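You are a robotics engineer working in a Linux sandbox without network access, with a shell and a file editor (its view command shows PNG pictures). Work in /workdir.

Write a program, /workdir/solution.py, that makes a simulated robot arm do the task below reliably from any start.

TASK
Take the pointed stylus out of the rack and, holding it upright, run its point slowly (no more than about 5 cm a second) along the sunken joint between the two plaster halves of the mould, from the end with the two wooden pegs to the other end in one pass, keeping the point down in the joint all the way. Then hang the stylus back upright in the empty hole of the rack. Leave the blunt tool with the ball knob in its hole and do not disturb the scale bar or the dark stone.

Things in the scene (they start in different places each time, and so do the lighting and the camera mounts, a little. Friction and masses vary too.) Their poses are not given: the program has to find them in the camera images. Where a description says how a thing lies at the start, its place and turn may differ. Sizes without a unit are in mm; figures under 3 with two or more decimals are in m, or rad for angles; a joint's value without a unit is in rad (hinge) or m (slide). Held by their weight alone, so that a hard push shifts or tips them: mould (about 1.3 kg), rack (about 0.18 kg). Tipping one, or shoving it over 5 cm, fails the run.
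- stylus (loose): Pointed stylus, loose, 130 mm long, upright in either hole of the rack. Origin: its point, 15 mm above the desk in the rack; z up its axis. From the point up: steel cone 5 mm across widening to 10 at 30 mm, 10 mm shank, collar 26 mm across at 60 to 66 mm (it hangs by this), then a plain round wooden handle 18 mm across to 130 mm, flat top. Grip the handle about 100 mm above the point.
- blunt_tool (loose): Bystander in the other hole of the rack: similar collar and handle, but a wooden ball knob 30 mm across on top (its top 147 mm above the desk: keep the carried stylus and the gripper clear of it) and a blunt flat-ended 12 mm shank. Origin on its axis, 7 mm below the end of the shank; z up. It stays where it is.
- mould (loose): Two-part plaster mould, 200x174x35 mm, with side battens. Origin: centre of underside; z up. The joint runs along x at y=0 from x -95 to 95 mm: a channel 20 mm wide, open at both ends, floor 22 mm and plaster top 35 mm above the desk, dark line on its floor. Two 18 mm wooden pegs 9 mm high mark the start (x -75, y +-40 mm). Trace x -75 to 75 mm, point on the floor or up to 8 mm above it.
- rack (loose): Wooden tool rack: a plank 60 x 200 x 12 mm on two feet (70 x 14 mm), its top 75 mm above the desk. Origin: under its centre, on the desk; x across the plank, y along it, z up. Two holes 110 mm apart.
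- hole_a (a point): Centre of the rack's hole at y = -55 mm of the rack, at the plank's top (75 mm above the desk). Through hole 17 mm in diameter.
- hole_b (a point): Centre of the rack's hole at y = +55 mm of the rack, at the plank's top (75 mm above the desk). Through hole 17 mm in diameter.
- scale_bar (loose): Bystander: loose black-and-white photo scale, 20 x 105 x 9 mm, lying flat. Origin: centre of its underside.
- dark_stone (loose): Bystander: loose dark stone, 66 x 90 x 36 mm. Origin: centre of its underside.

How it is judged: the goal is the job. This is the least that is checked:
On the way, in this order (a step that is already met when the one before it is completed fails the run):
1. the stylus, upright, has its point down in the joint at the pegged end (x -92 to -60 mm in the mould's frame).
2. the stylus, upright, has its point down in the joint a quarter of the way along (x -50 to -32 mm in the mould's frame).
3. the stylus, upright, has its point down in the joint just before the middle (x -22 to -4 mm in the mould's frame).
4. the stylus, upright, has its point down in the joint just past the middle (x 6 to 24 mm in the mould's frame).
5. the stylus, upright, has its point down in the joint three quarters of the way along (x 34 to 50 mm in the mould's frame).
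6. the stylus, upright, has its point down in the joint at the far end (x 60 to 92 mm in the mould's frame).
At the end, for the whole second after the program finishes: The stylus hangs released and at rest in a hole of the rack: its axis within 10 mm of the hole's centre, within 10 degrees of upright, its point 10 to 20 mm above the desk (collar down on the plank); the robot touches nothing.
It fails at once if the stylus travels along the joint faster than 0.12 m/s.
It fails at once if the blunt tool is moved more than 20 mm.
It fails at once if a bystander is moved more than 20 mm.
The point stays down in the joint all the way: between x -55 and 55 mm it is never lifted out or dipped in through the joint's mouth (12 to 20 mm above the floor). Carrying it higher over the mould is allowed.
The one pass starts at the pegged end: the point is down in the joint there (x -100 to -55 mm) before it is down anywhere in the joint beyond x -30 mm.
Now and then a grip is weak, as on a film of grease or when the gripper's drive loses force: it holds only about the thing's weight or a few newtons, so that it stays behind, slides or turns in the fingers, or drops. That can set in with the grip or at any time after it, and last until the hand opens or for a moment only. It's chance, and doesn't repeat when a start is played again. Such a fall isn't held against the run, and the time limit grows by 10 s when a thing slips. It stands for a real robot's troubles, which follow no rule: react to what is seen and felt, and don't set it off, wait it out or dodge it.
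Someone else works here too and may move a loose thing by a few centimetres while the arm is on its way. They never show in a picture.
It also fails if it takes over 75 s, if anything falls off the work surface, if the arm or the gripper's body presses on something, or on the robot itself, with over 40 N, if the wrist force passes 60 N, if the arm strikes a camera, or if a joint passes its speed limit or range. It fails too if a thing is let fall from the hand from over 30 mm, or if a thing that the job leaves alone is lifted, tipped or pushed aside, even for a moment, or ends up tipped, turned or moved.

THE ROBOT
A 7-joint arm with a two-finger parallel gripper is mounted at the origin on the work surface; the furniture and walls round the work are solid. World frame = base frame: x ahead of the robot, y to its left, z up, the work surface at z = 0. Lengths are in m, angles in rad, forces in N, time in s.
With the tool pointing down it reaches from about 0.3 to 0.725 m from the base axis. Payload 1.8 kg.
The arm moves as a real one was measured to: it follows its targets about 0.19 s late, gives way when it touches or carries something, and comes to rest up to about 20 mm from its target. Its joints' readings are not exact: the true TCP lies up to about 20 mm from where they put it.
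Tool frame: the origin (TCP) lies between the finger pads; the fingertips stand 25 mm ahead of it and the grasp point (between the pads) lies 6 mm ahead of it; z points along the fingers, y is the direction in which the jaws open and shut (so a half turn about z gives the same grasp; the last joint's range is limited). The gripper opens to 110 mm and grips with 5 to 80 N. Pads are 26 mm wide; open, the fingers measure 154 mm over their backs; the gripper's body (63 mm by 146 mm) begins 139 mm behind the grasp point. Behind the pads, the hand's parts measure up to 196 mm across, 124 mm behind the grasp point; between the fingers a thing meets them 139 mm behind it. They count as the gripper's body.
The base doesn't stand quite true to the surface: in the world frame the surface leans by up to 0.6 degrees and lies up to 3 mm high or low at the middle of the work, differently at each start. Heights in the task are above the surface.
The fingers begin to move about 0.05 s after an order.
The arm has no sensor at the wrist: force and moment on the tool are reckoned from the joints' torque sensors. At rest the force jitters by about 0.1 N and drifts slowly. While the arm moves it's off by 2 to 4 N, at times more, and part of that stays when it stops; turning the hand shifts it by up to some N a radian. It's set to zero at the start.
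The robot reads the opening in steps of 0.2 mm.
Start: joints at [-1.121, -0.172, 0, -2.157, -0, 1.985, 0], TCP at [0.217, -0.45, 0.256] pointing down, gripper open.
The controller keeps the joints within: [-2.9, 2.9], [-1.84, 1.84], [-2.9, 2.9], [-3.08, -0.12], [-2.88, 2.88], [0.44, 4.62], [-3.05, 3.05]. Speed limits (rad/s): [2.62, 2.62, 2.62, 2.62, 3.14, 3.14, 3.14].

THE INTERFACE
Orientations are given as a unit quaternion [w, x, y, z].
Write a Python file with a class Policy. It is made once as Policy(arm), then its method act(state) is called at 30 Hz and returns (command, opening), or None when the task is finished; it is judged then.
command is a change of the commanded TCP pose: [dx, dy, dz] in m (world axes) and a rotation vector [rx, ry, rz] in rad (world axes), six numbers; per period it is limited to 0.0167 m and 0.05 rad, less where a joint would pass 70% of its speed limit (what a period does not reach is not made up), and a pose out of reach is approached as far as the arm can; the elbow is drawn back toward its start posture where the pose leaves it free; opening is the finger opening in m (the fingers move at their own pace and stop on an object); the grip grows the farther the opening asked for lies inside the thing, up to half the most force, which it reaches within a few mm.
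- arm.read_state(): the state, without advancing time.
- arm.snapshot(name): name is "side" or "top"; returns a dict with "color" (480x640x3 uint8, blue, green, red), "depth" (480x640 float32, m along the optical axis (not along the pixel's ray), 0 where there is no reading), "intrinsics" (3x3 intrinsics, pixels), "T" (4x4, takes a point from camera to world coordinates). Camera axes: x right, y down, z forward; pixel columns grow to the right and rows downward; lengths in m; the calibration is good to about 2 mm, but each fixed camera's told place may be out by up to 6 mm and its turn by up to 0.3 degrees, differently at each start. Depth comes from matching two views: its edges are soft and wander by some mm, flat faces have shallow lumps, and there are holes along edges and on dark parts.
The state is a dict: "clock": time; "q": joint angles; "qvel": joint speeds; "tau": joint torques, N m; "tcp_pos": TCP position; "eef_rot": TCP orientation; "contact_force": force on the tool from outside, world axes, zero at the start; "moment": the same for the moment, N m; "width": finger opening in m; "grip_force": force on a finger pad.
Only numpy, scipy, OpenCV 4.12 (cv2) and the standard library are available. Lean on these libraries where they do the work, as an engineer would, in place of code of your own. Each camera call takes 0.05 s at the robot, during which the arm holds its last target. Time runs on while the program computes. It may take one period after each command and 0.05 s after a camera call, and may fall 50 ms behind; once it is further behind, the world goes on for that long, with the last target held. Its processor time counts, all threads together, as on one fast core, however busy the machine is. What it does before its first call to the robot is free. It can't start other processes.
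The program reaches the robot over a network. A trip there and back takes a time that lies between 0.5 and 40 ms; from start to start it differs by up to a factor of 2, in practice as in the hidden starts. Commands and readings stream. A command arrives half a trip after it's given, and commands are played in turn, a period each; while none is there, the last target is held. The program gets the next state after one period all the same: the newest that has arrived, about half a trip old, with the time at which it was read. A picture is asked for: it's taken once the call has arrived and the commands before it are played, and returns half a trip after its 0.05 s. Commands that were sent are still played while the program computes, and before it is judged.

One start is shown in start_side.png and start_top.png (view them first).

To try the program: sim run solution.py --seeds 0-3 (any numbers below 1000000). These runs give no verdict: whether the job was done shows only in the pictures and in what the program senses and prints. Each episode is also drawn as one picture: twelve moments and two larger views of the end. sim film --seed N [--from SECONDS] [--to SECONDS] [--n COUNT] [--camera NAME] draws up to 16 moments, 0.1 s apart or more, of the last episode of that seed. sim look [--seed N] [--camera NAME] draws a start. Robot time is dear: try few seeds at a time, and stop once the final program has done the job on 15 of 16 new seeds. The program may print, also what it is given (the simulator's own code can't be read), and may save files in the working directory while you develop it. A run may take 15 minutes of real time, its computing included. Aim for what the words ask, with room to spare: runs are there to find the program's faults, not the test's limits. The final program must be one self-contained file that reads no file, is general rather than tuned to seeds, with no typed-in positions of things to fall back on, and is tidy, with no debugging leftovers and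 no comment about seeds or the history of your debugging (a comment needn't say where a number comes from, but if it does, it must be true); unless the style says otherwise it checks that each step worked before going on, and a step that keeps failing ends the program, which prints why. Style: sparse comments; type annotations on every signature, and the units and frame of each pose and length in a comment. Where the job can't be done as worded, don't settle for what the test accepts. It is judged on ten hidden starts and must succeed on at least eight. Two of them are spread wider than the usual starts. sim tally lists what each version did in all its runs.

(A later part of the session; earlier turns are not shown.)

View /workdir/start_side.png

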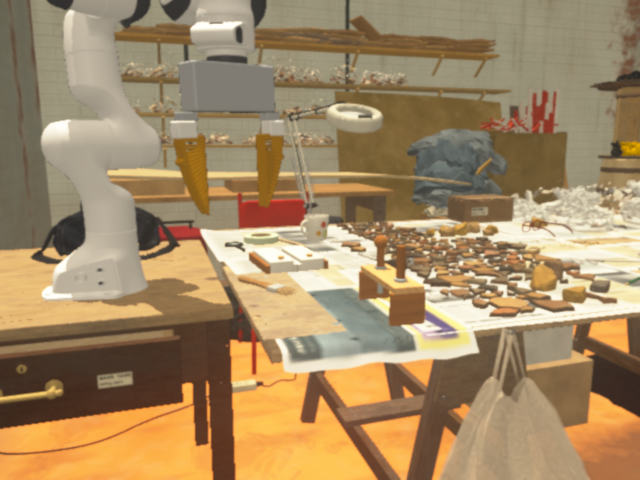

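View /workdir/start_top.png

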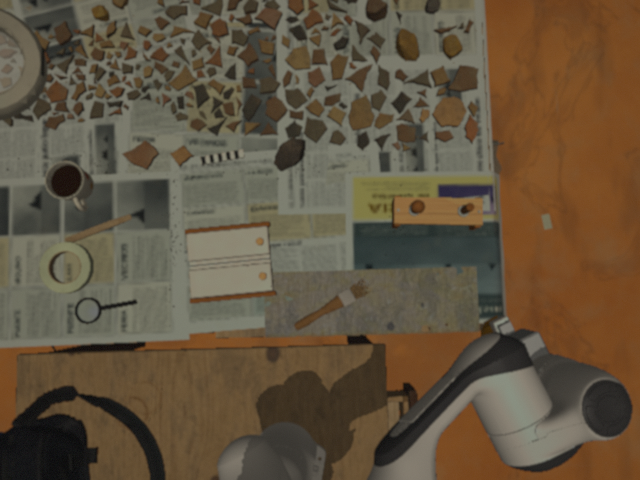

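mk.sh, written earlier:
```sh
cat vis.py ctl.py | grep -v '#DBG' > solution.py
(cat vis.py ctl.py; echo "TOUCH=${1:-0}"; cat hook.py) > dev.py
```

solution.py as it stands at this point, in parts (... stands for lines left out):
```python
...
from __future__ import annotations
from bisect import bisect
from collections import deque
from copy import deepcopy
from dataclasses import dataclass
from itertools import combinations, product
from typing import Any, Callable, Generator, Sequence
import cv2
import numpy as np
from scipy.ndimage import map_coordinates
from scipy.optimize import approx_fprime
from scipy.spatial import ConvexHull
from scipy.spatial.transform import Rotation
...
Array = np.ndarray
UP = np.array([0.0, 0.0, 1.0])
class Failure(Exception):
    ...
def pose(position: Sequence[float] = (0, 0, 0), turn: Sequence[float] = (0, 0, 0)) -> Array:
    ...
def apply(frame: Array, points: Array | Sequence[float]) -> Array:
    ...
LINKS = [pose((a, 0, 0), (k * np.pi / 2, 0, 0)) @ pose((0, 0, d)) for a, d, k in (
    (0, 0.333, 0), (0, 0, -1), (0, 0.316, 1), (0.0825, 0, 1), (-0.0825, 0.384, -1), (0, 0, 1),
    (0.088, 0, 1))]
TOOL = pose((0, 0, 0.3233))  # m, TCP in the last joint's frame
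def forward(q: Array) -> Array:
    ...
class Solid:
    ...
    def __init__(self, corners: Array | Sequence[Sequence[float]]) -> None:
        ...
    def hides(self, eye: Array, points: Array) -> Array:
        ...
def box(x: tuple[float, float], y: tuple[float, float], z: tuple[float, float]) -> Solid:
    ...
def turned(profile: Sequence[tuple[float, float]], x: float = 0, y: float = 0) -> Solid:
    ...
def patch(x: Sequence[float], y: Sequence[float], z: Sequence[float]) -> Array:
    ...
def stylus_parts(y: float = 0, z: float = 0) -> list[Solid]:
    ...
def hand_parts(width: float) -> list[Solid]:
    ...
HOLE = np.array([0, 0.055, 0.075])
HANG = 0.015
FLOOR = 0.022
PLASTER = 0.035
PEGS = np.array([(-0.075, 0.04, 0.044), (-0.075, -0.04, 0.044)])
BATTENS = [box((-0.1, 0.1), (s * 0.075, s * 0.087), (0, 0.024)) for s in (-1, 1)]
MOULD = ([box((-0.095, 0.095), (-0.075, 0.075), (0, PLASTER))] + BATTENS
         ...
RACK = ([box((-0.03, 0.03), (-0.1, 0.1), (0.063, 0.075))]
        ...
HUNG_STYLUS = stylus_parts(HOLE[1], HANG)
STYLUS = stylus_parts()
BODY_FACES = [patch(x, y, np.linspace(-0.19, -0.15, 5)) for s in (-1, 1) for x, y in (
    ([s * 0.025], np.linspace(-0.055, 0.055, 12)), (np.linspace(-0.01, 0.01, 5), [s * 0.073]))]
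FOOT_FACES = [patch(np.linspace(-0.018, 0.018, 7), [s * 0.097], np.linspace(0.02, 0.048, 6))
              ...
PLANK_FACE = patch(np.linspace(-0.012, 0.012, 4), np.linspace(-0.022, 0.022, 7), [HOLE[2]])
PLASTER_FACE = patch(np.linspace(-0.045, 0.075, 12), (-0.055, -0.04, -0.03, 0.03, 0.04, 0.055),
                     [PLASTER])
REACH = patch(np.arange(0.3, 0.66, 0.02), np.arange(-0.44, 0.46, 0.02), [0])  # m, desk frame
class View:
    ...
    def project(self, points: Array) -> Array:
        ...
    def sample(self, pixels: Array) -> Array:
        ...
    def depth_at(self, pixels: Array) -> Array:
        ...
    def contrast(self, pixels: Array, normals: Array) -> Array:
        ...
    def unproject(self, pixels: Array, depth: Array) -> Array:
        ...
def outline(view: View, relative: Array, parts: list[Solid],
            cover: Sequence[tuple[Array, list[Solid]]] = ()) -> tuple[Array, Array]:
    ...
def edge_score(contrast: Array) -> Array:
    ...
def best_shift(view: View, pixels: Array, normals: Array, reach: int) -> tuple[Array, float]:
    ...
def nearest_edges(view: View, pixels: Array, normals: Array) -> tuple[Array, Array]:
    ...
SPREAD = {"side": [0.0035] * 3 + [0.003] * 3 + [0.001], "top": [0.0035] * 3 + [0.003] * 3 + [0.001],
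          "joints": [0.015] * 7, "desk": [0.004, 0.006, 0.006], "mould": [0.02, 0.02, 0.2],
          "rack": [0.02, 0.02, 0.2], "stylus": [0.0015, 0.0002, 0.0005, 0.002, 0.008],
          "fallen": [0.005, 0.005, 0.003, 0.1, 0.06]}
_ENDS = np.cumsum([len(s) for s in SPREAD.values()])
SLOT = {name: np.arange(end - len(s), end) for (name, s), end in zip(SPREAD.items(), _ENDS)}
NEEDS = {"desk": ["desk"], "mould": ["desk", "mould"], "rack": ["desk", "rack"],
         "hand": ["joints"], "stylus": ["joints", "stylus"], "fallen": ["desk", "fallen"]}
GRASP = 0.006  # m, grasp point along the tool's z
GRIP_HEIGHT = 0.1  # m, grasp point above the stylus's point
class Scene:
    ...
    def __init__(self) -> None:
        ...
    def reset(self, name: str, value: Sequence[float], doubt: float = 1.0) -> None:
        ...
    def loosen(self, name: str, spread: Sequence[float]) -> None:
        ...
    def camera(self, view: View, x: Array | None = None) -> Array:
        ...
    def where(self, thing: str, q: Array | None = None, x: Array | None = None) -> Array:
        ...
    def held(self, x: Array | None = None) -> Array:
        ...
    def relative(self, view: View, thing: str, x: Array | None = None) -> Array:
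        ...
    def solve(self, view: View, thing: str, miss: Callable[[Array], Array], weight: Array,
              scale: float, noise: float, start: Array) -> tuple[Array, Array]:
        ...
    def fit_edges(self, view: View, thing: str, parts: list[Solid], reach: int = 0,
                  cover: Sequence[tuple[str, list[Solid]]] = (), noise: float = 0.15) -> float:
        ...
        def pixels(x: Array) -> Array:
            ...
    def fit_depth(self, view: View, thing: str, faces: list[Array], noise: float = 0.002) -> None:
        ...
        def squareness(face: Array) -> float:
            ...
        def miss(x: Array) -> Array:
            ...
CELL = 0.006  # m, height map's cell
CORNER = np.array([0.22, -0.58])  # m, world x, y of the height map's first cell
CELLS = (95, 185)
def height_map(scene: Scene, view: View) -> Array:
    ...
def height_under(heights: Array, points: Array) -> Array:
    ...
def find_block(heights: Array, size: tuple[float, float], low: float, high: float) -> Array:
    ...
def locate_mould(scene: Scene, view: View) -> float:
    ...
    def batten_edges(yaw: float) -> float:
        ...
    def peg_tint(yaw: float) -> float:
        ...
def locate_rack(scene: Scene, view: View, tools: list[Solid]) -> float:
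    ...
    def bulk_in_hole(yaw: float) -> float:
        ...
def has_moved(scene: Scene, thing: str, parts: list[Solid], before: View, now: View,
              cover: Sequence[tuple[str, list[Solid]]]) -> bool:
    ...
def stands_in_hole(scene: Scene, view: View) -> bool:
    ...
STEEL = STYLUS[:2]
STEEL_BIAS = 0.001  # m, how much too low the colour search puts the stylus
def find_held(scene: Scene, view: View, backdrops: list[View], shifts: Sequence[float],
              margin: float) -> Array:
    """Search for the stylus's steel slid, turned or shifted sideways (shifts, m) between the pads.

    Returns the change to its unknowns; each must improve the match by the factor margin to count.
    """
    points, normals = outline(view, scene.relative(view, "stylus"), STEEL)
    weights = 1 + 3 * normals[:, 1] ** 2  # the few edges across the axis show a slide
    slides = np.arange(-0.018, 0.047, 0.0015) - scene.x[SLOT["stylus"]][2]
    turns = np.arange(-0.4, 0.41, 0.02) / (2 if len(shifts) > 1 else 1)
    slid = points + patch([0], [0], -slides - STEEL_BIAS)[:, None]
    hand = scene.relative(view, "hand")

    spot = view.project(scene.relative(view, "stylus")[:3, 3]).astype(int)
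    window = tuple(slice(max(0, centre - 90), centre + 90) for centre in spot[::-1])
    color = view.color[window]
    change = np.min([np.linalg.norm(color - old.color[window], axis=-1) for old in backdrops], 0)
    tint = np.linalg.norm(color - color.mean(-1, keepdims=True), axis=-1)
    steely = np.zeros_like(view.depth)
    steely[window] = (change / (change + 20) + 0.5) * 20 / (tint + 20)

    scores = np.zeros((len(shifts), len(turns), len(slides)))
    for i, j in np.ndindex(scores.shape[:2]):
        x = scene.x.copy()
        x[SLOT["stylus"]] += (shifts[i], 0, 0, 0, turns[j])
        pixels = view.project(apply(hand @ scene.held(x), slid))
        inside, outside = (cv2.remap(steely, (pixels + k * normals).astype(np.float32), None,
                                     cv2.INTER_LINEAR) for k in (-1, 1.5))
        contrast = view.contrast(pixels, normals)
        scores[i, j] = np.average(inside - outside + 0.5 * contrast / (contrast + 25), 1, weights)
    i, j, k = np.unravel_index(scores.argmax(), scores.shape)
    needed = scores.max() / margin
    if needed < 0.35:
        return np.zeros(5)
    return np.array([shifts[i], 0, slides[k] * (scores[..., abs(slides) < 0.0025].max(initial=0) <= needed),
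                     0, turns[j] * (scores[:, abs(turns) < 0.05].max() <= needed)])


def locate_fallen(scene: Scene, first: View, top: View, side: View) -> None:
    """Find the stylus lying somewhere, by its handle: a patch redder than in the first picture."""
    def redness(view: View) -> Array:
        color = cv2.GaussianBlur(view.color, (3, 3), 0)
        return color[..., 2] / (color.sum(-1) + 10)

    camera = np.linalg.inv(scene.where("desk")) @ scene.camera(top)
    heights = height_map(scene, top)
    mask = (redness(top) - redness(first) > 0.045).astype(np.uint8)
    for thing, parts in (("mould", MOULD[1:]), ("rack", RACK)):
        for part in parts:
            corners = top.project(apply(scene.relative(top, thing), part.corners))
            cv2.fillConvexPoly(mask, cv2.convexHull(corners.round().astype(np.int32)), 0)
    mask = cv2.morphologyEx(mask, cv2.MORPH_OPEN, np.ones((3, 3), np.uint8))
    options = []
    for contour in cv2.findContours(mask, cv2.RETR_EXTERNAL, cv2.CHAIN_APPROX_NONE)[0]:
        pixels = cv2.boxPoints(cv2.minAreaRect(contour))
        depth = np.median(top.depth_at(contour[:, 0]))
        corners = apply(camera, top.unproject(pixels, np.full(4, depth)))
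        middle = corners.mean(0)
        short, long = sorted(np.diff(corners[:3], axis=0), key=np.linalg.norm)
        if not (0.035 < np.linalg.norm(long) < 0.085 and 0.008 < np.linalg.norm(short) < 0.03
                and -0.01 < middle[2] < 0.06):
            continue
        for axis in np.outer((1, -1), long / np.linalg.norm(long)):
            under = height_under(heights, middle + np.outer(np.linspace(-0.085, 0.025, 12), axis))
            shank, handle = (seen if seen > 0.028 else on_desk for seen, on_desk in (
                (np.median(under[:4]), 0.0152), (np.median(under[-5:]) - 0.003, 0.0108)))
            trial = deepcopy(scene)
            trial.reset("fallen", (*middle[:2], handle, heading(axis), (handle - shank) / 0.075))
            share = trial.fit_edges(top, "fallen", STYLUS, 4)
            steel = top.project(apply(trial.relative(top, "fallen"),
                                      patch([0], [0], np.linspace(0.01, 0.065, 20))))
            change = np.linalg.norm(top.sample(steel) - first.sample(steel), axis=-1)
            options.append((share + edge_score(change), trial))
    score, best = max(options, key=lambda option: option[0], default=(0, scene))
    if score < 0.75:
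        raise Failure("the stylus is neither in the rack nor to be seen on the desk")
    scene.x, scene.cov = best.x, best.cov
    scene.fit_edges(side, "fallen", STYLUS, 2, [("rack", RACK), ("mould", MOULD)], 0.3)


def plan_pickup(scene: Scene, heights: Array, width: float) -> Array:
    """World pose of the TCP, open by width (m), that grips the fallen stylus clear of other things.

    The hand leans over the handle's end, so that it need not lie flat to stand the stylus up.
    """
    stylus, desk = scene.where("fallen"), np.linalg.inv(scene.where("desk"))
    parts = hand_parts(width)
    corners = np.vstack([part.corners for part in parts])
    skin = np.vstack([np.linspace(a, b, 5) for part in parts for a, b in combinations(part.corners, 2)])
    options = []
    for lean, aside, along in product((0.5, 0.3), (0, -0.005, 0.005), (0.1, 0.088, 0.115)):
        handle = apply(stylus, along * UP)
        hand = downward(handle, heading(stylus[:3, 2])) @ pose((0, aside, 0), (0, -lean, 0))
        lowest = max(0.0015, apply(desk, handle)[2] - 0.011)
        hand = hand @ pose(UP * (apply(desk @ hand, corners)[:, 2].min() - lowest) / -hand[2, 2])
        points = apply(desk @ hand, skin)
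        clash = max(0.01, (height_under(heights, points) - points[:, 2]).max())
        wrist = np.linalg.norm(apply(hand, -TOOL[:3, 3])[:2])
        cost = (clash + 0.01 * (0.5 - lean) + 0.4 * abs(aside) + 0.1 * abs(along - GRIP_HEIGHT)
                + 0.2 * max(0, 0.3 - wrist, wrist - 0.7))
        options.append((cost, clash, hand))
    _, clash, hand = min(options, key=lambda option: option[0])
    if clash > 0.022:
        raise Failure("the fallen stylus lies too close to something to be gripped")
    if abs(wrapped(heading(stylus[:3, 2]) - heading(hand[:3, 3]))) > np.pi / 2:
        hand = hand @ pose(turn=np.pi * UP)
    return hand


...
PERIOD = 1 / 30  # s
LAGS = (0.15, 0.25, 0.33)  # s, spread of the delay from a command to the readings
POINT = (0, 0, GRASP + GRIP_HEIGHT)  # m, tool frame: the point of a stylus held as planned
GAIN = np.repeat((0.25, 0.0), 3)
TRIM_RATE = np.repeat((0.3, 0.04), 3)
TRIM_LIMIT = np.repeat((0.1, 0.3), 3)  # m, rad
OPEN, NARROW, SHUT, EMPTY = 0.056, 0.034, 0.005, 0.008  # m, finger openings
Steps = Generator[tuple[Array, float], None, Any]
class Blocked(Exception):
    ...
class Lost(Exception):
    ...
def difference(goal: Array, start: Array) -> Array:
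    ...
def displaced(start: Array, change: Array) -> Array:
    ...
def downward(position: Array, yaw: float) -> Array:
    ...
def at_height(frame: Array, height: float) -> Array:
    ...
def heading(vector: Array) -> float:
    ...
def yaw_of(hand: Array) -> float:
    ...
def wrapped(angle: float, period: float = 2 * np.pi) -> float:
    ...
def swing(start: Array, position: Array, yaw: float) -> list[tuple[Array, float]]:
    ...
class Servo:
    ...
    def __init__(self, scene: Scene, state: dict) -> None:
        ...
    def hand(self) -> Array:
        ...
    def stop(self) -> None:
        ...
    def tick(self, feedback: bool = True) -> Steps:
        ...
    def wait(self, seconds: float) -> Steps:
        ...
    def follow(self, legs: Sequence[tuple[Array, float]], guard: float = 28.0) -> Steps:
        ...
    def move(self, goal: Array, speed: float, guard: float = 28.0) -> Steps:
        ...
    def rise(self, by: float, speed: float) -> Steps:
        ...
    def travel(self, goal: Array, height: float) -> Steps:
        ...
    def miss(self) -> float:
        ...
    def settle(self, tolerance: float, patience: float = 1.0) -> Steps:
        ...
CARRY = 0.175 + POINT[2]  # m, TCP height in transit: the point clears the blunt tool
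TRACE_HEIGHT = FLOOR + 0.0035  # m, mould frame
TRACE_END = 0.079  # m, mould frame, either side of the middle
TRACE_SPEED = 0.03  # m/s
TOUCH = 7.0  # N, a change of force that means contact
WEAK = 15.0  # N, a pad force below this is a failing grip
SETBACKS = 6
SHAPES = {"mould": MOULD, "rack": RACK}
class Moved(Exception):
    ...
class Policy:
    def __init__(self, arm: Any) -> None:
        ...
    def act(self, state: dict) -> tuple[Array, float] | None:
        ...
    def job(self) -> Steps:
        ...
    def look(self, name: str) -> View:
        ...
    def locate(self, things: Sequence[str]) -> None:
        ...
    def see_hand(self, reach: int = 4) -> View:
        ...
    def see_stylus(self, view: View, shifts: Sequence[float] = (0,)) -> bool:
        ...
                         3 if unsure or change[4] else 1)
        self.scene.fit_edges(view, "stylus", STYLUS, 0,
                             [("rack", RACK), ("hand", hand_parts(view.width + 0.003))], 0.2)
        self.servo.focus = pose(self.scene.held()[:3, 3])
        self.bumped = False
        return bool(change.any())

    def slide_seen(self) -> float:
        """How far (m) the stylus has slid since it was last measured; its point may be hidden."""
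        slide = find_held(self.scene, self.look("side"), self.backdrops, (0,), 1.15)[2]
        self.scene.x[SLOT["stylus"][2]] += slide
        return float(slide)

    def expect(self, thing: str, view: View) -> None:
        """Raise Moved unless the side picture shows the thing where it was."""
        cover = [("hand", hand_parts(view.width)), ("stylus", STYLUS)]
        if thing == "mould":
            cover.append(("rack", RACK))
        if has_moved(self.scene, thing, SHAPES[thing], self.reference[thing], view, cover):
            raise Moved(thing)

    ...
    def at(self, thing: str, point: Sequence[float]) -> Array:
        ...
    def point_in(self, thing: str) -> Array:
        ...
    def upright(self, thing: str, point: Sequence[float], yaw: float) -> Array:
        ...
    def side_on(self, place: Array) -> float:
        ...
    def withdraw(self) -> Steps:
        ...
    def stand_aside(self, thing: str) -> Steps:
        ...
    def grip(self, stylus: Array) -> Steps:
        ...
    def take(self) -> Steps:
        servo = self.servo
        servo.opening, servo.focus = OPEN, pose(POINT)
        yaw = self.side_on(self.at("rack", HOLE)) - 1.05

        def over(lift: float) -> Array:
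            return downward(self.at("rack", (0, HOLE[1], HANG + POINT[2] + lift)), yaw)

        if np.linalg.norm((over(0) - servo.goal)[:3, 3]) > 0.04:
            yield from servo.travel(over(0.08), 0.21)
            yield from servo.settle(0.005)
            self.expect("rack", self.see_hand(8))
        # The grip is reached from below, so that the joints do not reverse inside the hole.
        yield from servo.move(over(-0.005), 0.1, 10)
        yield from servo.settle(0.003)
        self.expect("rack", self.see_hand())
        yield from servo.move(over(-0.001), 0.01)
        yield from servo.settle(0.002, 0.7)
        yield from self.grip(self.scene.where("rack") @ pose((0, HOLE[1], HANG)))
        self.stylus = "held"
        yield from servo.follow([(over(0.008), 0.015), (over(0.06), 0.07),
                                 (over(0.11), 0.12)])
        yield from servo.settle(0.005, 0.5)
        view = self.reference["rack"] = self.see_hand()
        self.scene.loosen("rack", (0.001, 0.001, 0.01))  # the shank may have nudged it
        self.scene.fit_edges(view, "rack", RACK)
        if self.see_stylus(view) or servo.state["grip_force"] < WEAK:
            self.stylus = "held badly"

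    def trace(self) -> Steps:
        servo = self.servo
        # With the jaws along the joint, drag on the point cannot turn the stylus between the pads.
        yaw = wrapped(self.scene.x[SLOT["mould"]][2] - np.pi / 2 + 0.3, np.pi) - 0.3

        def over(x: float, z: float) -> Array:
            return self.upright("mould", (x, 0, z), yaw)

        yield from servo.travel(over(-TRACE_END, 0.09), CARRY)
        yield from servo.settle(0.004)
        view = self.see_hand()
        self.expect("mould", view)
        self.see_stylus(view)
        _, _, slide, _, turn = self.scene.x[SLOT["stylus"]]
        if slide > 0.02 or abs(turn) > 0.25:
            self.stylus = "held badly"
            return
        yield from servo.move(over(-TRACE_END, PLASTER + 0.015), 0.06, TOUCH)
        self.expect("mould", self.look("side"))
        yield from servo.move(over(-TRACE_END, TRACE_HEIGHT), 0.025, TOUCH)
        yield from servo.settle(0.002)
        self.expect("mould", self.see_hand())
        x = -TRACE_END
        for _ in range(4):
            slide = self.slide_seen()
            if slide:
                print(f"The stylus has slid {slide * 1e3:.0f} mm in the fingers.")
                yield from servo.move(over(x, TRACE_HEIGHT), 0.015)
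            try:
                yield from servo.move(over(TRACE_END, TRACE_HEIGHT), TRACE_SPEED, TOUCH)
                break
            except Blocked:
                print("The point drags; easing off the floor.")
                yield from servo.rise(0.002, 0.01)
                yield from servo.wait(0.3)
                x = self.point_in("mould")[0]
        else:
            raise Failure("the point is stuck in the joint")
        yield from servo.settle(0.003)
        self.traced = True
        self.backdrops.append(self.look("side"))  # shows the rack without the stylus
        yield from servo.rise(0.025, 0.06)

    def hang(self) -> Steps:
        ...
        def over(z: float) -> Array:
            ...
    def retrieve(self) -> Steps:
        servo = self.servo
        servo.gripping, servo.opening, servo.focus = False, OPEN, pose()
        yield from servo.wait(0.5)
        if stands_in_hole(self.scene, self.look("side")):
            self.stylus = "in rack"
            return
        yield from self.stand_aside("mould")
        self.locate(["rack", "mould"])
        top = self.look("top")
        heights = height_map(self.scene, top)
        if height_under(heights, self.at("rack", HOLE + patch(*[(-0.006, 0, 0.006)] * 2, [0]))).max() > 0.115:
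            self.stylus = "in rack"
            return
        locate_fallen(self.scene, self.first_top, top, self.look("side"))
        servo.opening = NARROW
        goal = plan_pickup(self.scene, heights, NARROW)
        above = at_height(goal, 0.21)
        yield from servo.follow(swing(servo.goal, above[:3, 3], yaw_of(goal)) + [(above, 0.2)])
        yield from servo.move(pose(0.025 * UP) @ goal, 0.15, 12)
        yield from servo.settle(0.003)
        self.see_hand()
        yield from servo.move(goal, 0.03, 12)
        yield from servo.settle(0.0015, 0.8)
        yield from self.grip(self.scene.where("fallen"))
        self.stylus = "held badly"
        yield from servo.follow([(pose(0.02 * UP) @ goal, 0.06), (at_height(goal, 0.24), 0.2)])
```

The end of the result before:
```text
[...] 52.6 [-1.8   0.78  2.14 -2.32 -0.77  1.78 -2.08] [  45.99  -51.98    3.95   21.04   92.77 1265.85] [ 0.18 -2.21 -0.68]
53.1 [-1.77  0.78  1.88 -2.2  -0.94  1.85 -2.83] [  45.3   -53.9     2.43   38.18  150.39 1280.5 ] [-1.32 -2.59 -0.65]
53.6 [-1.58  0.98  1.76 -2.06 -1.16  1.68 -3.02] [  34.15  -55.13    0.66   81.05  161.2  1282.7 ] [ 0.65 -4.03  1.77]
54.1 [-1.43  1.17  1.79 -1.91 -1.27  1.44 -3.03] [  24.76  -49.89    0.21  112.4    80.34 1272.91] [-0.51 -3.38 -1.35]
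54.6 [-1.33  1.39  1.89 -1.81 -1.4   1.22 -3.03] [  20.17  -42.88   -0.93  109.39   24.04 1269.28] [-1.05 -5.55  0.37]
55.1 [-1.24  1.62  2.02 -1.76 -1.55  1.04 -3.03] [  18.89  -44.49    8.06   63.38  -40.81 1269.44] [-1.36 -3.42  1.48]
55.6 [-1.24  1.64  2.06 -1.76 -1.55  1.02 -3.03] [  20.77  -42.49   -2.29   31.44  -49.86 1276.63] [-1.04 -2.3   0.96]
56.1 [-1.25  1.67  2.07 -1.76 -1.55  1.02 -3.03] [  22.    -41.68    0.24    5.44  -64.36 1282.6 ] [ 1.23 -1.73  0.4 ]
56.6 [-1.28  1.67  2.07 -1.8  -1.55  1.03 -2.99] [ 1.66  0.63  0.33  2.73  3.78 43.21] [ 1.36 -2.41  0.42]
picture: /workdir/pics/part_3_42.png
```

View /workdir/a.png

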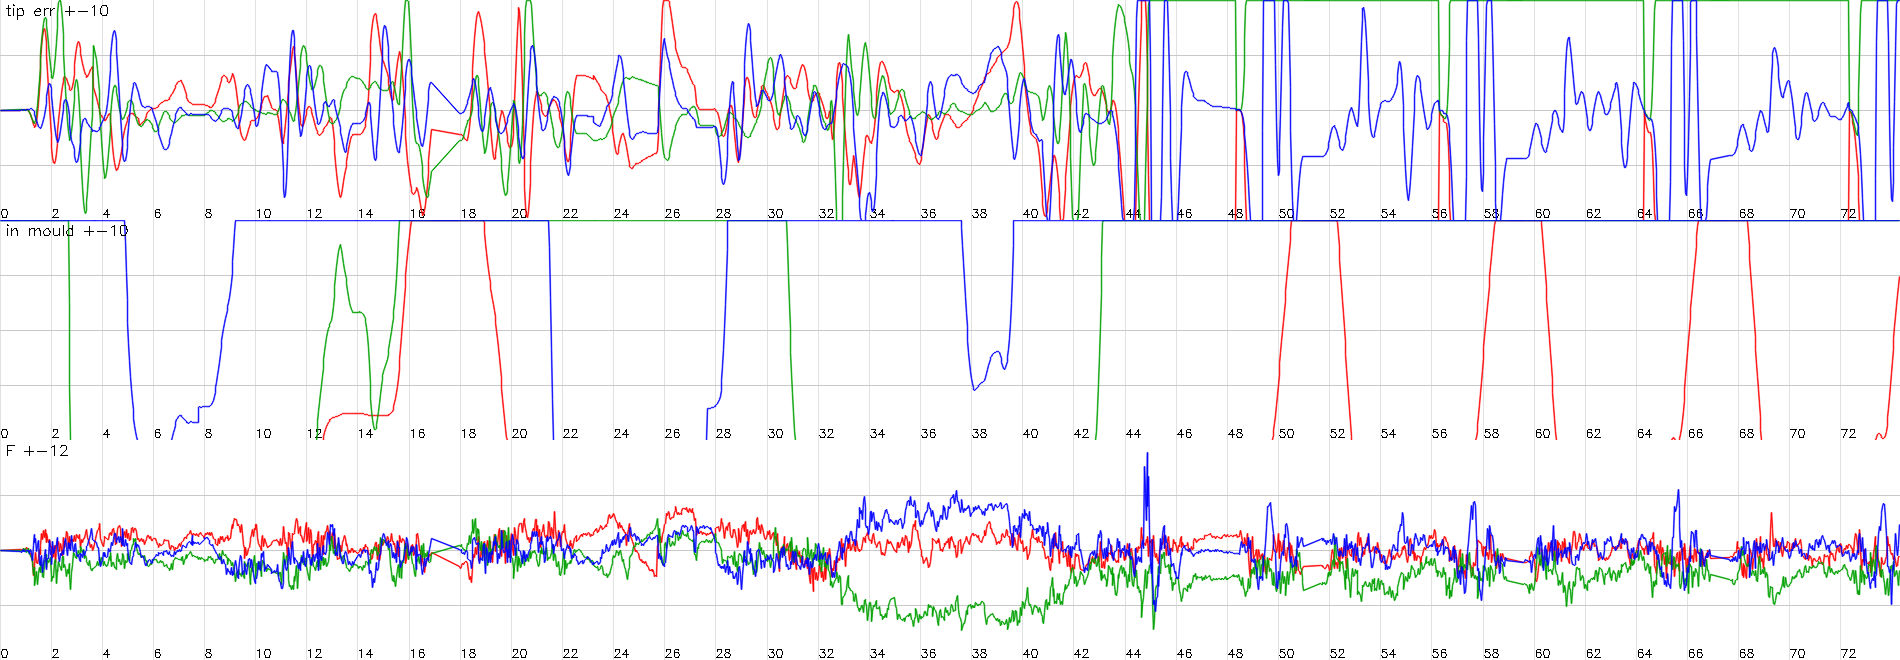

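```bash
cd /workdir; python3 - <<'E'
def rep(s,a,b):
    assert a in s,a
    return s.replace(a,b)
s=open('ctl.py').read()
s=rep(s,"            yield from servo.travel(over(0.08), 0.21)\n","            yield from servo.follow(swing(servo.goal, over(0.08)[:3, 3], yaw))\n")
a=s.index('        x = -TRACE_END\n');b=s.index('        yield from servo.settle(0.003)\n        self.traced')
s=s[:a]+'''        # A stylus that has slid since the last look rests on the floor, so it can't have slid far.
        slide = find_held(self.scene, self.look("side"), self.backdrops, (0,), 1.15)[2]
        if 0 < slide < 0.015:
            print("The stylus has slid down to the floor; raising it.")
            self.scene.x[SLOT["stylus"][2]] += min(slide, 0.004)
            yield from servo.move(over(-TRACE_END, TRACE_HEIGHT), 0.015)
        for _ in range(4):
            try:
                yield from servo.move(over(TRACE_END, TRACE_HEIGHT), TRACE_SPEED, TOUCH)
                break
            except Blocked:
                print("The point drags; easing off the floor.")
                self.scene.x[SLOT["stylus"][2]] += 0.002
                self.bumped = True
                yield from servo.rise(0.002, 0.01)
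                yield from servo.wait(0.3)
        else:
            raise Failure("the point is stuck in the joint")
'''+s[b:]
a=s.index('    def slide_seen');b=s.index('    def expect(')
s=s[:a]+s[b:]
s=rep(s,'''    points, normals = outline(view, scene.relative(view, "stylus"), STEEL)
''','''    points, normals = outline(view, scene.relative(view, "stylus"), STEEL,
                              [(scene.relative(view, "rack"), RACK)])
    if len(points) < 20:
        return np.zeros(5)
''')
s=rep(s,'''    options = []
    for lean,''','''    grown = cv2.dilate(np.nan_to_num(heights), np.ones((5, 5), np.uint8))
    options = []
    for lean,''')
s=rep(s,'''        wrist = ''','''        near = max(0.02, (height_under(grown, points) - points[:, 2]).max())
        wrist = ''')
s=rep(s,"cost = (clash + 0.01 * (0.5 - lean) + 0.4 * abs(aside) + 0.1 * abs(along - GRIP_HEIGHT)\n                + 0.2","cost = (clash + 0.2 * near + 0.01 * (0.5 - lean) + 0.4 * abs(aside)\n                + 0.1 * abs(along - GRIP_HEIGHT) + 0.2")
s=rep(s,'''        yield from servo.follow(swing(servo.goal, above[:3, 3], yaw_of(goal)) + [(above, 0.2)])
        yield from servo.move(pose(0.025 * UP) @ goal, 0.15, 12)
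        yield from servo.settle(0.003)
        self.see_hand()
        yield from servo.move(goal, 0.03, 12)
''','''        yield from servo.follow(swing(servo.goal, above[:3, 3], yaw_of(goal))
                                + [(above, 0.2), (pose(0.08 * UP) @ goal, 0.15)])
        yield from servo.settle(0.003)
        self.see_hand()
        yield from servo.follow([(pose(0.02 * UP) @ goal, 0.06), (goal, 0.03)], 12)
''')
s=rep(s,"[(pose(0.02 * UP) @ goal, 0.06), (at_height(goal, 0.24), 0.2)]","[(pose(0.05 * UP) @ goal, 0.06), (at_height(goal, 0.24), 0.2)]")
open('ctl.py','w').write(s)
E
sh mk.sh 'lambda r:(r.uniform(3.3,5.5),.5,.024)'; sim run dev.py --seeds 42,45,46 | grep -v -e drawn -e stay; sim tally | tail -8; sed -n '/^# -* the job/,$p' solution.py; awk 'length>100' solution.py
```

```text
seed 42: ran (82.15 s, 1.53 s of it while the program computed)
  peaks (forces smoothed over 0.04 s; joint_speed as a share of its limit): {'wrist_N': 2.6, 'joint_speed': 0.58}
  printed:
      located rack 0.8 [ 594.4 -238.5  167.7]
      located mould 0.87 [ 497.    76.6 1763.4]
    0.9 take
    FAULT (3.7414206353695785, 0.5, 0.024)
       held 0.0152 [-0.5  0.  -1.2  0.  -7.2] 0 -0.02 0.0012 0.77 0.77 0.77
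    10.8 trace
    12.6 s, trace: the stylus left the fingers.
    12.6 retrieve
      located rack 0.78 [ 593. -235.  167.]
      located mould 0.78 [ 496.1   81.5 1765.8]
      fallen? [601.4 -47.4  16.5] 0.46 0.11
      fallen? [601.4 -47.4  16.5] 0.78 0.34
      pickup 0.016112875721562708 0.0103151720708149 [-18.  -44.5 -87.8]
    26.2 hang
       held 0.014400000000000001 [   14.4     0.      6.2     0.  -1133.9] 0.0 0.02 -0.0032 0.85 0.85 0.81
    38.2 take
       held 0.013800000000000002 [ 0.4  0.  -1.3  0.   5.9] 0 0.0 0.0058 0.81 0.81 0.43
    46.0 s, take: the stylus is held badly.
    46.0 hang
       held 0.013800000000000002 [ 0.5 -0.   4.5 -0.1  5.2] 0 0.0 -0.0 0.85 0.85 0.85
    51.3 take
       held 0.014 [  0.6   0.   -1.2   0.  -13.1] 0 0.0 0.0012 0.83 0.83 0.83
    57.5 trace
       held 0.014 [  0.6   0.   -1.1  -0.1 -13.9] 0 0.0 0.0011 0.69 0.69 0.69
       held 0.014 [  0.6   0.   -1.   -0.1 -14. ] 0 0.0 0.001 0.67 0.67 0.67
    71.2 hang
    joints [-3.2  0.4 11.2 -8.2 31.9  0.2 20.7]
    key 0.47511
       held 0.014 [  0.6   0.   -1.   -0.1 -14. ] 0 0.0 0.001 0.82 0.82 0.82
    Done: the joint is traced and the stylus hangs in the rack.
    joints [-3.2  0.3 11.2 -8.1 32.1  0.2 19.5]
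    key 0.47511
seed 45: stopped at 75.00 s: out of time (75.0 s, 1.43 s of it while the program computed)
  peaks (forces smoothed over 0.04 s; joint_speed as a share of its limit): {'wrist_N': 3.56, 'joint_speed': 0.56}
  printed:
      located rack 0.92 [ 455.5 -164.4 3199.3]
      located mould 0.89 [ 467.8  204.2 1881.3]
    0.8 take
    FAULT (5.463907290920211, 0.5, 0.024)
       held 0.0152 [-1.6  0.  -0.8  0.  -2.8] 0 0.0 0.0008 0.61 0.61 0.61
    9.8 trace
       held 0.024 [-1.7  0.  -0.8  0.  -2.4] 0 0.4 -0.0082 0.30 0.27 0.20
    13.5 s, trace: the stylus left the fingers.
    13.5 retrieve
      located rack 0.93 [ 447.1 -159.4 3196.6]
      located mould 0.91 [ 467.3  204.6 1880.7]
      fallen? [437.8 251.2  43.4] 0.59 0.16
      fallen? [437.8 251.2  43.4] 0.86 0.5
      pickup 0.014572448460576287 0.01 [ 30.9 -36.7 -87.8]
    27.2 hang
       held 0.0148 [-12.    0.    7.5   0.  986.8] 0.0 0.01 -0.0 0.66 0.66 0.66
    38.6 take
    40.5 s, take: the rack has moved.
    40.5 take
      located rack 0.93 [ 447.4 -163.2 3197.4]
       held 0.0152 [-1.4  0.  -1.   0.  -9.7] 0 0.04 0.001 0.63 0.63 0.63
    52.9 trace
       held 0.0152 [-0.7 -0.  -0.9  0.1 -8.8] 0 0.02 0.0009 0.72 0.72 0.72
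       held 0.0152 [-0.2 -0.  -0.9 -0.  -6.9] 0 0.02 0.0024 0.51 0.51 0.51
    66.7 hang
       held 0.0152 [-0.2 -0.  -0.9 -0.  -6.9] 0 0.0 0.0009 0.60 0.60 0.60
    joints [ -4.3   4.6  13.5 -10.   29.9   0.6  26.6]
    key 0.67923
seed 46: stopped at 75.00 s: out of time (75.0 s, 3.38 s of it while the program computed)
  peaks (forces smoothed over 0.04 s; joint_speed as a share of its limit): {'wrist_N': 13.47, 'joint_speed': 0.52}
  printed:
      located rack 0.89 [ 483.5 -183.9 3143.1]
      located mould 0.88 [ 485.5   58.8 1725.2]
    0.9 take
    FAULT (3.98630311335244, 0.5, 0.024)
       held 0.0152 [-0.8  0.  -1.4  0.  -4.1] 0 0.0 -0.0001 0.64 0.64 0.64
    9.9 trace
    11.7 s, trace: the stylus left the fingers.
    11.7 retrieve
      located rack 0.89 [ 480.7 -179.4 3145. ]
      located mould 0.89 [ 485.2   59.6 1723.4]
      fallen? [ 585.2 -107.     9. ] 0.9 0.42
      fallen? [ 585.2 -107.     9. ] 0.64 0.06
      pickup 0.015200000000000002 0.01 [ 33.5  34.3 -87.8]
    23.1 s, retrieve: the arm is held up.
    23.1 retrieve
      located rack 0.89 [ 480.2 -179.8 3144.2]
      located rack 0.9 [ 480.2 -179.8 3143.6]
      located mould 0.87 [ 485.    59.8 1721.7]
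      fallen? [ 584.4 -107.3   12.1] 0.9 0.41
      fallen? [ 584.4 -107.3   12.1] 0.62 0.07
      pickup 0.015662984417995518 0.01 [ 33.6  34.2 -87.8]
    40.1 s, retrieve: the arm is held up.
    40.1 retrieve
      located rack 0.9 [ 480.2 -179.8 3142.8]
      located rack 0.9 [ 480.2 -179.7 3143.3]
      located mould 0.87 [ 485.3   59.9 1721.5]
      fallen? [ 584.7 -107.2   10.8] 0.91 0.41
      fallen? [ 584.7 -107.2   10.8] 0.63 0.07
      pickup 0.016 0.01 [ 20.7  21.1 -95.5]
    60.1 hang
       held 0.0148 [ -13.4    0.     2.1    0.  1309.4] -0.003 0.03 -0.0006 0.72 0.72 0.72
    73.8 take
    joints [ 5.3  6.9  6.  -5.1 28.9 -2.1 24.7]
    key 0.41645
3 run
version 10, dev.py: 4 runs, on seeds 10-13; peak wrist force 4 N, highest fall 160 mm, largest shift of a thing to be left alone 3 mm
version 11, dev.py: 8 runs, on seeds 20-27; peak wrist force 7 N, highest fall 0 mm, largest shift of a thing to be left alone 3 mm
version 12, dev.py: 1 runs, on seeds 20; peak wrist force 3 N, highest fall 0 mm, largest shift of a thing to be left alone 1 mm
version 13, dev.py: 6 runs, on seeds 30-35; peak wrist force 14 N, highest fall 44 mm, largest shift of a thing to be left alone 1 mm
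version 14, dev.py: 4 runs, on seeds 0-1,26,35; peak wrist force 3 N, highest fall 0 mm, largest shift of a thing to be left alone 0 mm
version 15, dev.py: 6 runs, on seeds 13,40-44; peak wrist force 20 N, highest fall 503 mm, largest shift of a thing to be left alone 16 mm
version 16, dev.py: 3 runs, on seeds 42,45-46; peak wrist force 14 N, highest fall 290 mm, largest shift of a thing to be left alone 4 mm
The program as it stands hasn't run.
# ---------------------------------------------------------------- the job

CARRY = 0.175 + POINT[2]  # m, TCP height in transit: the point clears the blunt tool
TRACE_HEIGHT = FLOOR + 0.0035  # m, mould frame
TRACE_END = 0.079  # m, mould frame, either side of the middle
TRACE_SPEED = 0.03  # m/s
TOUCH = 7.0  # N, a change of force that means contact
WEAK = 15.0  # N, a pad force below this is a failing grip
SETBACKS = 6
SHAPES = {"mould": MOULD, "rack": RACK}


class Moved(Exception):
    """The thing named is no longer where it was found."""


class Policy:
    def __init__(self, arm: Any) -> None:
        self.arm = arm
        self.scene = Scene()
        self.servo: Servo | None = None
        self.reference: dict[str, View] = {}  # side picture from when each thing was located
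        self.backdrops: list[View] = []  # side pictures of what lies behind the stylus
        self.first_top: View | None = None
        self.bumped = False
        self.stylus = "in rack"  # or "held", "held badly", "out of sight"
        self.traced = False
        self.steps = self.job()

    def act(self, state: dict) -> tuple[Array, float] | None:
        self.servo = self.servo or Servo(self.scene, state)
        self.servo.state = state
        try:
            return next(self.steps, None)
        except Failure as reason:
            print(f"Stopped: {reason}.")
            return None

    def job(self) -> Steps:
        self.locate(["rack", "mould"])
        self.see_hand(18)
        self.servo.stop()
        yield from self.servo.wait(PERIOD)
        stale = None
        setbacks = 0
        while not (self.traced and self.stylus == "in rack"):
            step = {"in rack": self.take, "held": self.hang if self.traced else self.trace,
                    "held badly": self.hang, "out of sight": self.retrieve}[self.stylus]
            try:
                if stale:
                    yield from self.stand_aside(stale)
                    self.locate([stale])
                    stale = None
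                yield from step()
                if self.stylus in ("in rack", "held") or step == self.retrieve:
                    continue
                trouble = f"the stylus is {self.stylus}"
            except Lost:
                self.stylus, trouble = "out of sight", "the stylus left the fingers"
            except Moved as thing:
                stale, trouble = str(thing), f"the {thing} has moved"
            except Blocked:
                self.bumped = self.servo.gripping
                stale, trouble = "mould" if step == self.trace else "rack", "the arm is held up"
            print(f"{self.servo.state['clock']:.1f} s, {step.__name__}: {trouble}.")
            setbacks += 1
            if setbacks > SETBACKS:
                raise Failure(f"too many setbacks, the last in {step.__name__}: {trouble}")
        print("Done: the joint is traced and the stylus hangs in the rack.")

    # Seeing

    def look(self, name: str) -> View:
        before = self.arm.read_state()
        picture = self.arm.snapshot(name)
        after = self.arm.read_state()
        return View(name, picture["color"].astype(np.float32), picture["depth"],
                    picture["intrinsics"], picture["T"], (before["q"] + 2 * after["q"]) / 3,
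                    after["width"])

    def locate(self, things: Sequence[str]) -> None:
        """Find things afresh; the top camera must have a free view of them."""
        scene, top, side = self.scene, self.look("top"), self.look("side")
        self.backdrops.append(side)
        tools = HUNG_STYLUS if self.first_top is None else []
        if self.first_top is None:
            self.first_top = top
            scene.fit_depth(top, "desk", [REACH], 0.0005)
        for thing in things:
            share = locate_rack(scene, top, tools) if thing == "rack" else locate_mould(scene, top)
            if share < 0.55:
                raise Failure(f"the {thing} is not recognised in the top picture")
            if thing == "rack":
                scene.fit_edges(side, "rack", RACK + tools, 8 if tools else 1)
                for view in (side, self.look("side"), self.look("side")):
                    scene.fit_depth(view, "rack", FOOT_FACES)
            else:
                scene.fit_edges(side, "mould", MOULD, 2, [("rack", RACK)])
            self.reference[thing] = side

    def see_hand(self, reach: int = 4) -> View:
        """Refine the joints' errors from a side picture; the hand is sought up to reach pixels off."""
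        for _ in range(3):
            view = self.look("side")
            before = self.scene.x.copy(), self.scene.cov.copy()
            if self.scene.fit_edges(view, "hand", hand_parts(view.width), reach) > 0.45:
                self.scene.fit_depth(view, "hand", BODY_FACES)
                return view
            self.scene.x, self.scene.cov = before
            reach = 22
        raise Failure("the hand is not recognised in the side picture")

    def see_stylus(self, view: View, shifts: Sequence[float] = (0,)) -> bool:
        """Measure the stylus's place in the fingers; returns whether it has slipped.

        shifts (m) are the sideways places to try.
        """
        unsure = self.bumped or len(shifts) > 1
        change = find_held(self.scene, view, self.backdrops, shifts, 1.0 if unsure else 1.08)
        self.scene.reset("stylus", self.scene.x[SLOT["stylus"]] + change,
                         3 if unsure or change[4] else 1)
        self.scene.fit_edges(view, "stylus", STYLUS, 0,
                             [("rack", RACK), ("hand", hand_parts(view.width + 0.003))], 0.2)
        self.servo.focus = pose(self.scene.held()[:3, 3])
        self.bumped = False
        return bool(change.any())

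    def expect(self, thing: str, view: View) -> None:
        """Raise Moved unless the side picture shows the thing where it was."""
        cover = [("hand", hand_parts(view.width)), ("stylus", STYLUS)]
        if thing == "mould":
            cover.append(("rack", RACK))
        if has_moved(self.scene, thing, SHAPES[thing], self.reference[thing], view, cover):
            raise Moved(thing)

    # Poses

    def at(self, thing: str, point: Sequence[float]) -> Array:
        """World position of a point (m) given in a thing's frame."""
        return apply(self.scene.where(thing), point)

    def point_in(self, thing: str) -> Array:
        """Position (m) of the held stylus's point in a thing's frame."""
        point = self.scene.where("stylus", self.servo.state["q"])[:3, 3]
        return apply(np.linalg.inv(self.scene.where(thing)), point)

    def upright(self, thing: str, point: Sequence[float], yaw: float) -> Array:
        """World pose of the TCP, heading yaw, that stands the stylus on a thing's point (m)."""
        return pose(self.at(thing, point), yaw * UP) @ np.linalg.inv(self.scene.held())

    def side_on(self, place: Array) -> float:
        """Heading (rad) of the tool's x that turns the jaws' axis to the side camera at place (m)."""
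        return heading(place - self.reference["rack"].told[:3, 3]) - np.pi / 2

    # Steps

    def withdraw(self) -> Steps:
        """Straight up to the carrying height, slowly at first, and with the hand pointing down."""
        servo = self.servo
        start = servo.goal
        height = max(CARRY, start[2, 3])
        clear = min(height, max(start[2, 3], 0.2))
        level = downward(at_height(start, height)[:3, 3], yaw_of(start))
        yield from servo.follow([(at_height(start, clear), 0.08), (at_height(start, height), 0.2),
                                 (level, 0.2)])

    def stand_aside(self, thing: str) -> Steps:
        """Swing the arm out of the top camera's view of a thing."""
        yield from self.withdraw()
        bearing = min(heading(self.at(thing, (0, 0, 0))) + 0.55, 1.05)
        aside = self.servo.goal.copy()
        aside[:2, 3] = 0.45 * np.cos(bearing), 0.45 * np.sin(bearing)
        yield from self.servo.move(aside, 0.3)
        yield from self.servo.wait(0.2)

    def grip(self, stylus: Array) -> Steps:
        """Shut the fingers on the handle of the stylus, which is at this world pose."""
        servo = self.servo
        servo.opening = SHUT
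        yield from servo.wait(0.6)
        if not EMPTY < servo.state["width"] < 0.021:
            servo.opening = OPEN
            yield from servo.wait(0.5)
            raise Lost
        servo.gripping = True
        held = np.linalg.inv(servo.hand() @ pose((0, 0, GRASP))) @ stylus
        pitch = float(np.arctan2(-held[0, 2], -held[2, 2]))
        shift, _, length = apply(pose(turn=(0, -pitch, 0)), held[:3, 3])
        self.scene.reset("stylus", (shift, 0, length - GRIP_HEIGHT, 0, pitch))

    def take(self) -> Steps:
        servo = self.servo
        servo.opening, servo.focus = OPEN, pose(POINT)
        yaw = self.side_on(self.at("rack", HOLE)) - 1.05

        def over(lift: float) -> Array:
            return downward(self.at("rack", (0, HOLE[1], HANG + POINT[2] + lift)), yaw)

        if np.linalg.norm((over(0) - servo.goal)[:3, 3]) > 0.04:
            yield from servo.follow(swing(servo.goal, over(0.08)[:3, 3], yaw))
            yield from servo.settle(0.005)
            self.expect("rack", self.see_hand(8))
        # The grip is reached from below, so that the joints do not reverse inside the hole.
        yield from servo.move(over(-0.005), 0.1, 10)
        yield from servo.settle(0.003)
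        self.expect("rack", self.see_hand())
        yield from servo.move(over(-0.001), 0.01)
        yield from servo.settle(0.002, 0.7)
        yield from self.grip(self.scene.where("rack") @ pose((0, HOLE[1], HANG)))
        self.stylus = "held"
        yield from servo.follow([(over(0.008), 0.015), (over(0.06), 0.07),
                                 (over(0.11), 0.12)])
        yield from servo.settle(0.005, 0.5)
        view = self.reference["rack"] = self.see_hand()
        self.scene.loosen("rack", (0.001, 0.001, 0.01))  # the shank may have nudged it
        self.scene.fit_edges(view, "rack", RACK)
        if self.see_stylus(view) or servo.state["grip_force"] < WEAK:
            self.stylus = "held badly"

    def trace(self) -> Steps:
        servo = self.servo
        # With the jaws along the joint, drag on the point cannot turn the stylus between the pads.
        yaw = wrapped(self.scene.x[SLOT["mould"]][2] - np.pi / 2 + 0.3, np.pi) - 0.3

        def over(x: float, z: float) -> Array:
            return self.upright("mould", (x, 0, z), yaw)

        yield from servo.travel(over(-TRACE_END, 0.09), CARRY)
        yield from servo.settle(0.004)
        view = self.see_hand()
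        self.expect("mould", view)
        self.see_stylus(view)
        _, _, slide, _, turn = self.scene.x[SLOT["stylus"]]
        if slide > 0.02 or abs(turn) > 0.25:
            self.stylus = "held badly"
            return
        yield from servo.move(over(-TRACE_END, PLASTER + 0.015), 0.06, TOUCH)
        self.expect("mould", self.look("side"))
        yield from servo.move(over(-TRACE_END, TRACE_HEIGHT), 0.025, TOUCH)
        yield from servo.settle(0.002)
        self.expect("mould", self.see_hand())
        # A stylus that has slid since the last look rests on the floor, so it can't have slid far.
        slide = find_held(self.scene, self.look("side"), self.backdrops, (0,), 1.15)[2]
        if 0 < slide < 0.015:
            print("The stylus has slid down to the floor; raising it.")
            self.scene.x[SLOT["stylus"][2]] += min(slide, 0.004)
            yield from servo.move(over(-TRACE_END, TRACE_HEIGHT), 0.015)
        for _ in range(4):
            try:
                yield from servo.move(over(TRACE_END, TRACE_HEIGHT), TRACE_SPEED, TOUCH)
                break
            except Blocked:
                print("The point drags; easing off the floor.")
                self.scene.x[SLOT["stylus"][2]] += 0.002
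                self.bumped = True
                yield from servo.rise(0.002, 0.01)
                yield from servo.wait(0.3)
        else:
            raise Failure("the point is stuck in the joint")
        yield from servo.settle(0.003)
        self.traced = True
        self.backdrops.append(self.look("side"))  # shows the rack without the stylus
        yield from servo.rise(0.025, 0.06)

    def hang(self) -> Steps:
        servo = self.servo
        hole = self.at("rack", HOLE)
        turn = self.scene.x[SLOT["stylus"]][4]
        leaning = abs(turn) > 0.6
        yaw = self.side_on(hole) - 0.45
        if leaning:
            # The hand leans to the robot's side of the rack and away from the blunt tool.
            away = np.sign(np.cross(hole, hole - self.at("rack", (0, 0, 0)))[2])
            yaw = heading(hole) + (-0.9 if turn < 0 else np.pi - 0.9) * away

        def over(z: float) -> Array:
            return self.upright("rack", (0, HOLE[1], z), yaw)

        if leaning:
            above = at_height(over(0), CARRY)
            yield from servo.follow(swing(servo.goal, above[:3, 3], yaw)
                                    + [(above, 0.2), (over(0.125), 0.2)])
        else:
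            yield from servo.travel(over(0.125), CARRY)
        yield from servo.settle(0.004)
        view = self.see_hand()
        self.expect("rack", view)
        self.see_stylus(view, np.arange(-0.006, 0.007, 0.003) if leaning else (0,))
        try:
            yield from servo.follow([(over(HOLE[2] + 0.02), 0.06), (over(HANG + 0.001), 0.045)], TOUCH)
            yield from servo.wait(0.4)
        except Blocked:
            if self.point_in("rack")[2] > HOLE[2] - 0.025:
                raise
        servo.gripping, servo.opening, self.stylus = False, OPEN, "out of sight"
        yield from servo.wait(0.5)
        if not (self.traced or leaning):
            self.stylus = "in rack"  # gripping it again is the check
            return
        yield from servo.rise(0.09, 0.12)
        if leaning:
            yield from servo.move(downward(servo.goal[:3, 3], yaw), 0.2)
        yield from servo.wait(0.2)
        if stands_in_hole(self.scene, self.look("side")):
            self.stylus = "in rack"

    def retrieve(self) -> Steps:
        servo = self.servo
        servo.gripping, servo.opening, servo.focus = False, OPEN, pose()
        yield from servo.wait(0.5)
        if stands_in_hole(self.scene, self.look("side")):
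            self.stylus = "in rack"
            return
        yield from self.stand_aside("mould")
        self.locate(["rack", "mould"])
        top = self.look("top")
        heights = height_map(self.scene, top)
        if height_under(heights, self.at("rack", HOLE + patch(*[(-0.006, 0, 0.006)] * 2, [0]))).max() > 0.115:
            self.stylus = "in rack"
            return
        locate_fallen(self.scene, self.first_top, top, self.look("side"))
        servo.opening = NARROW
        goal = plan_pickup(self.scene, heights, NARROW)
        above = at_height(goal, 0.21)
        yield from servo.follow(swing(servo.goal, above[:3, 3], yaw_of(goal))
                                + [(above, 0.2), (pose(0.08 * UP) @ goal, 0.15)])
        yield from servo.settle(0.003)
        self.see_hand()
        yield from servo.follow([(pose(0.02 * UP) @ goal, 0.06), (goal, 0.03)], 12)
        yield from servo.settle(0.0015, 0.8)
        yield from self.grip(self.scene.where("fallen"))
        self.stylus = "held badly"
        yield from servo.follow([(pose(0.05 * UP) @ goal, 0.06), (at_height(goal, 0.24), 0.2)])
        colors = cv2.remap(self.color, flat, None, cv2.INTER_LINEAR, borderMode=cv2.BORDER_REPLICATE)
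        return np.c_[pixels, np.ones(len(pixels))] @ np.linalg.inv(self.intrinsics).T * depth[:, None]
            return apply(np.linalg.inv(self.relative(view, thing, x)), scaled)[:, axis] - face[0, axis]
    return np.array([shifts[i], 0, slides[k] * (scores[..., abs(slides) < 0.0025].max(initial=0) <= needed),
    skin = np.vstack([np.linspace(a, b, 5) for part in parts for a, b in combinations(part.corners, 2)])
    """Heading (rad) of a world tool pose's x, taken from the jaws so that a lean does not matter."""
        return float(np.linalg.norm(apply(self.goal, places) - apply(self.hand(), places), axis=1).max())
        """Refine the joints' errors from a side picture; the hand is sought up to reach pixels off."""
        """Heading (rad) of the tool's x that turns the jaws' axis to the side camera at place (m)."""
            yield from servo.follow([(over(HOLE[2] + 0.02), 0.06), (over(HANG + 0.001), 0.045)], TOUCH)
        if height_under(heights, self.at("rack", HOLE + patch(*[(-0.006, 0, 0.006)] * 2, [0]))).max() > 0.115:
```

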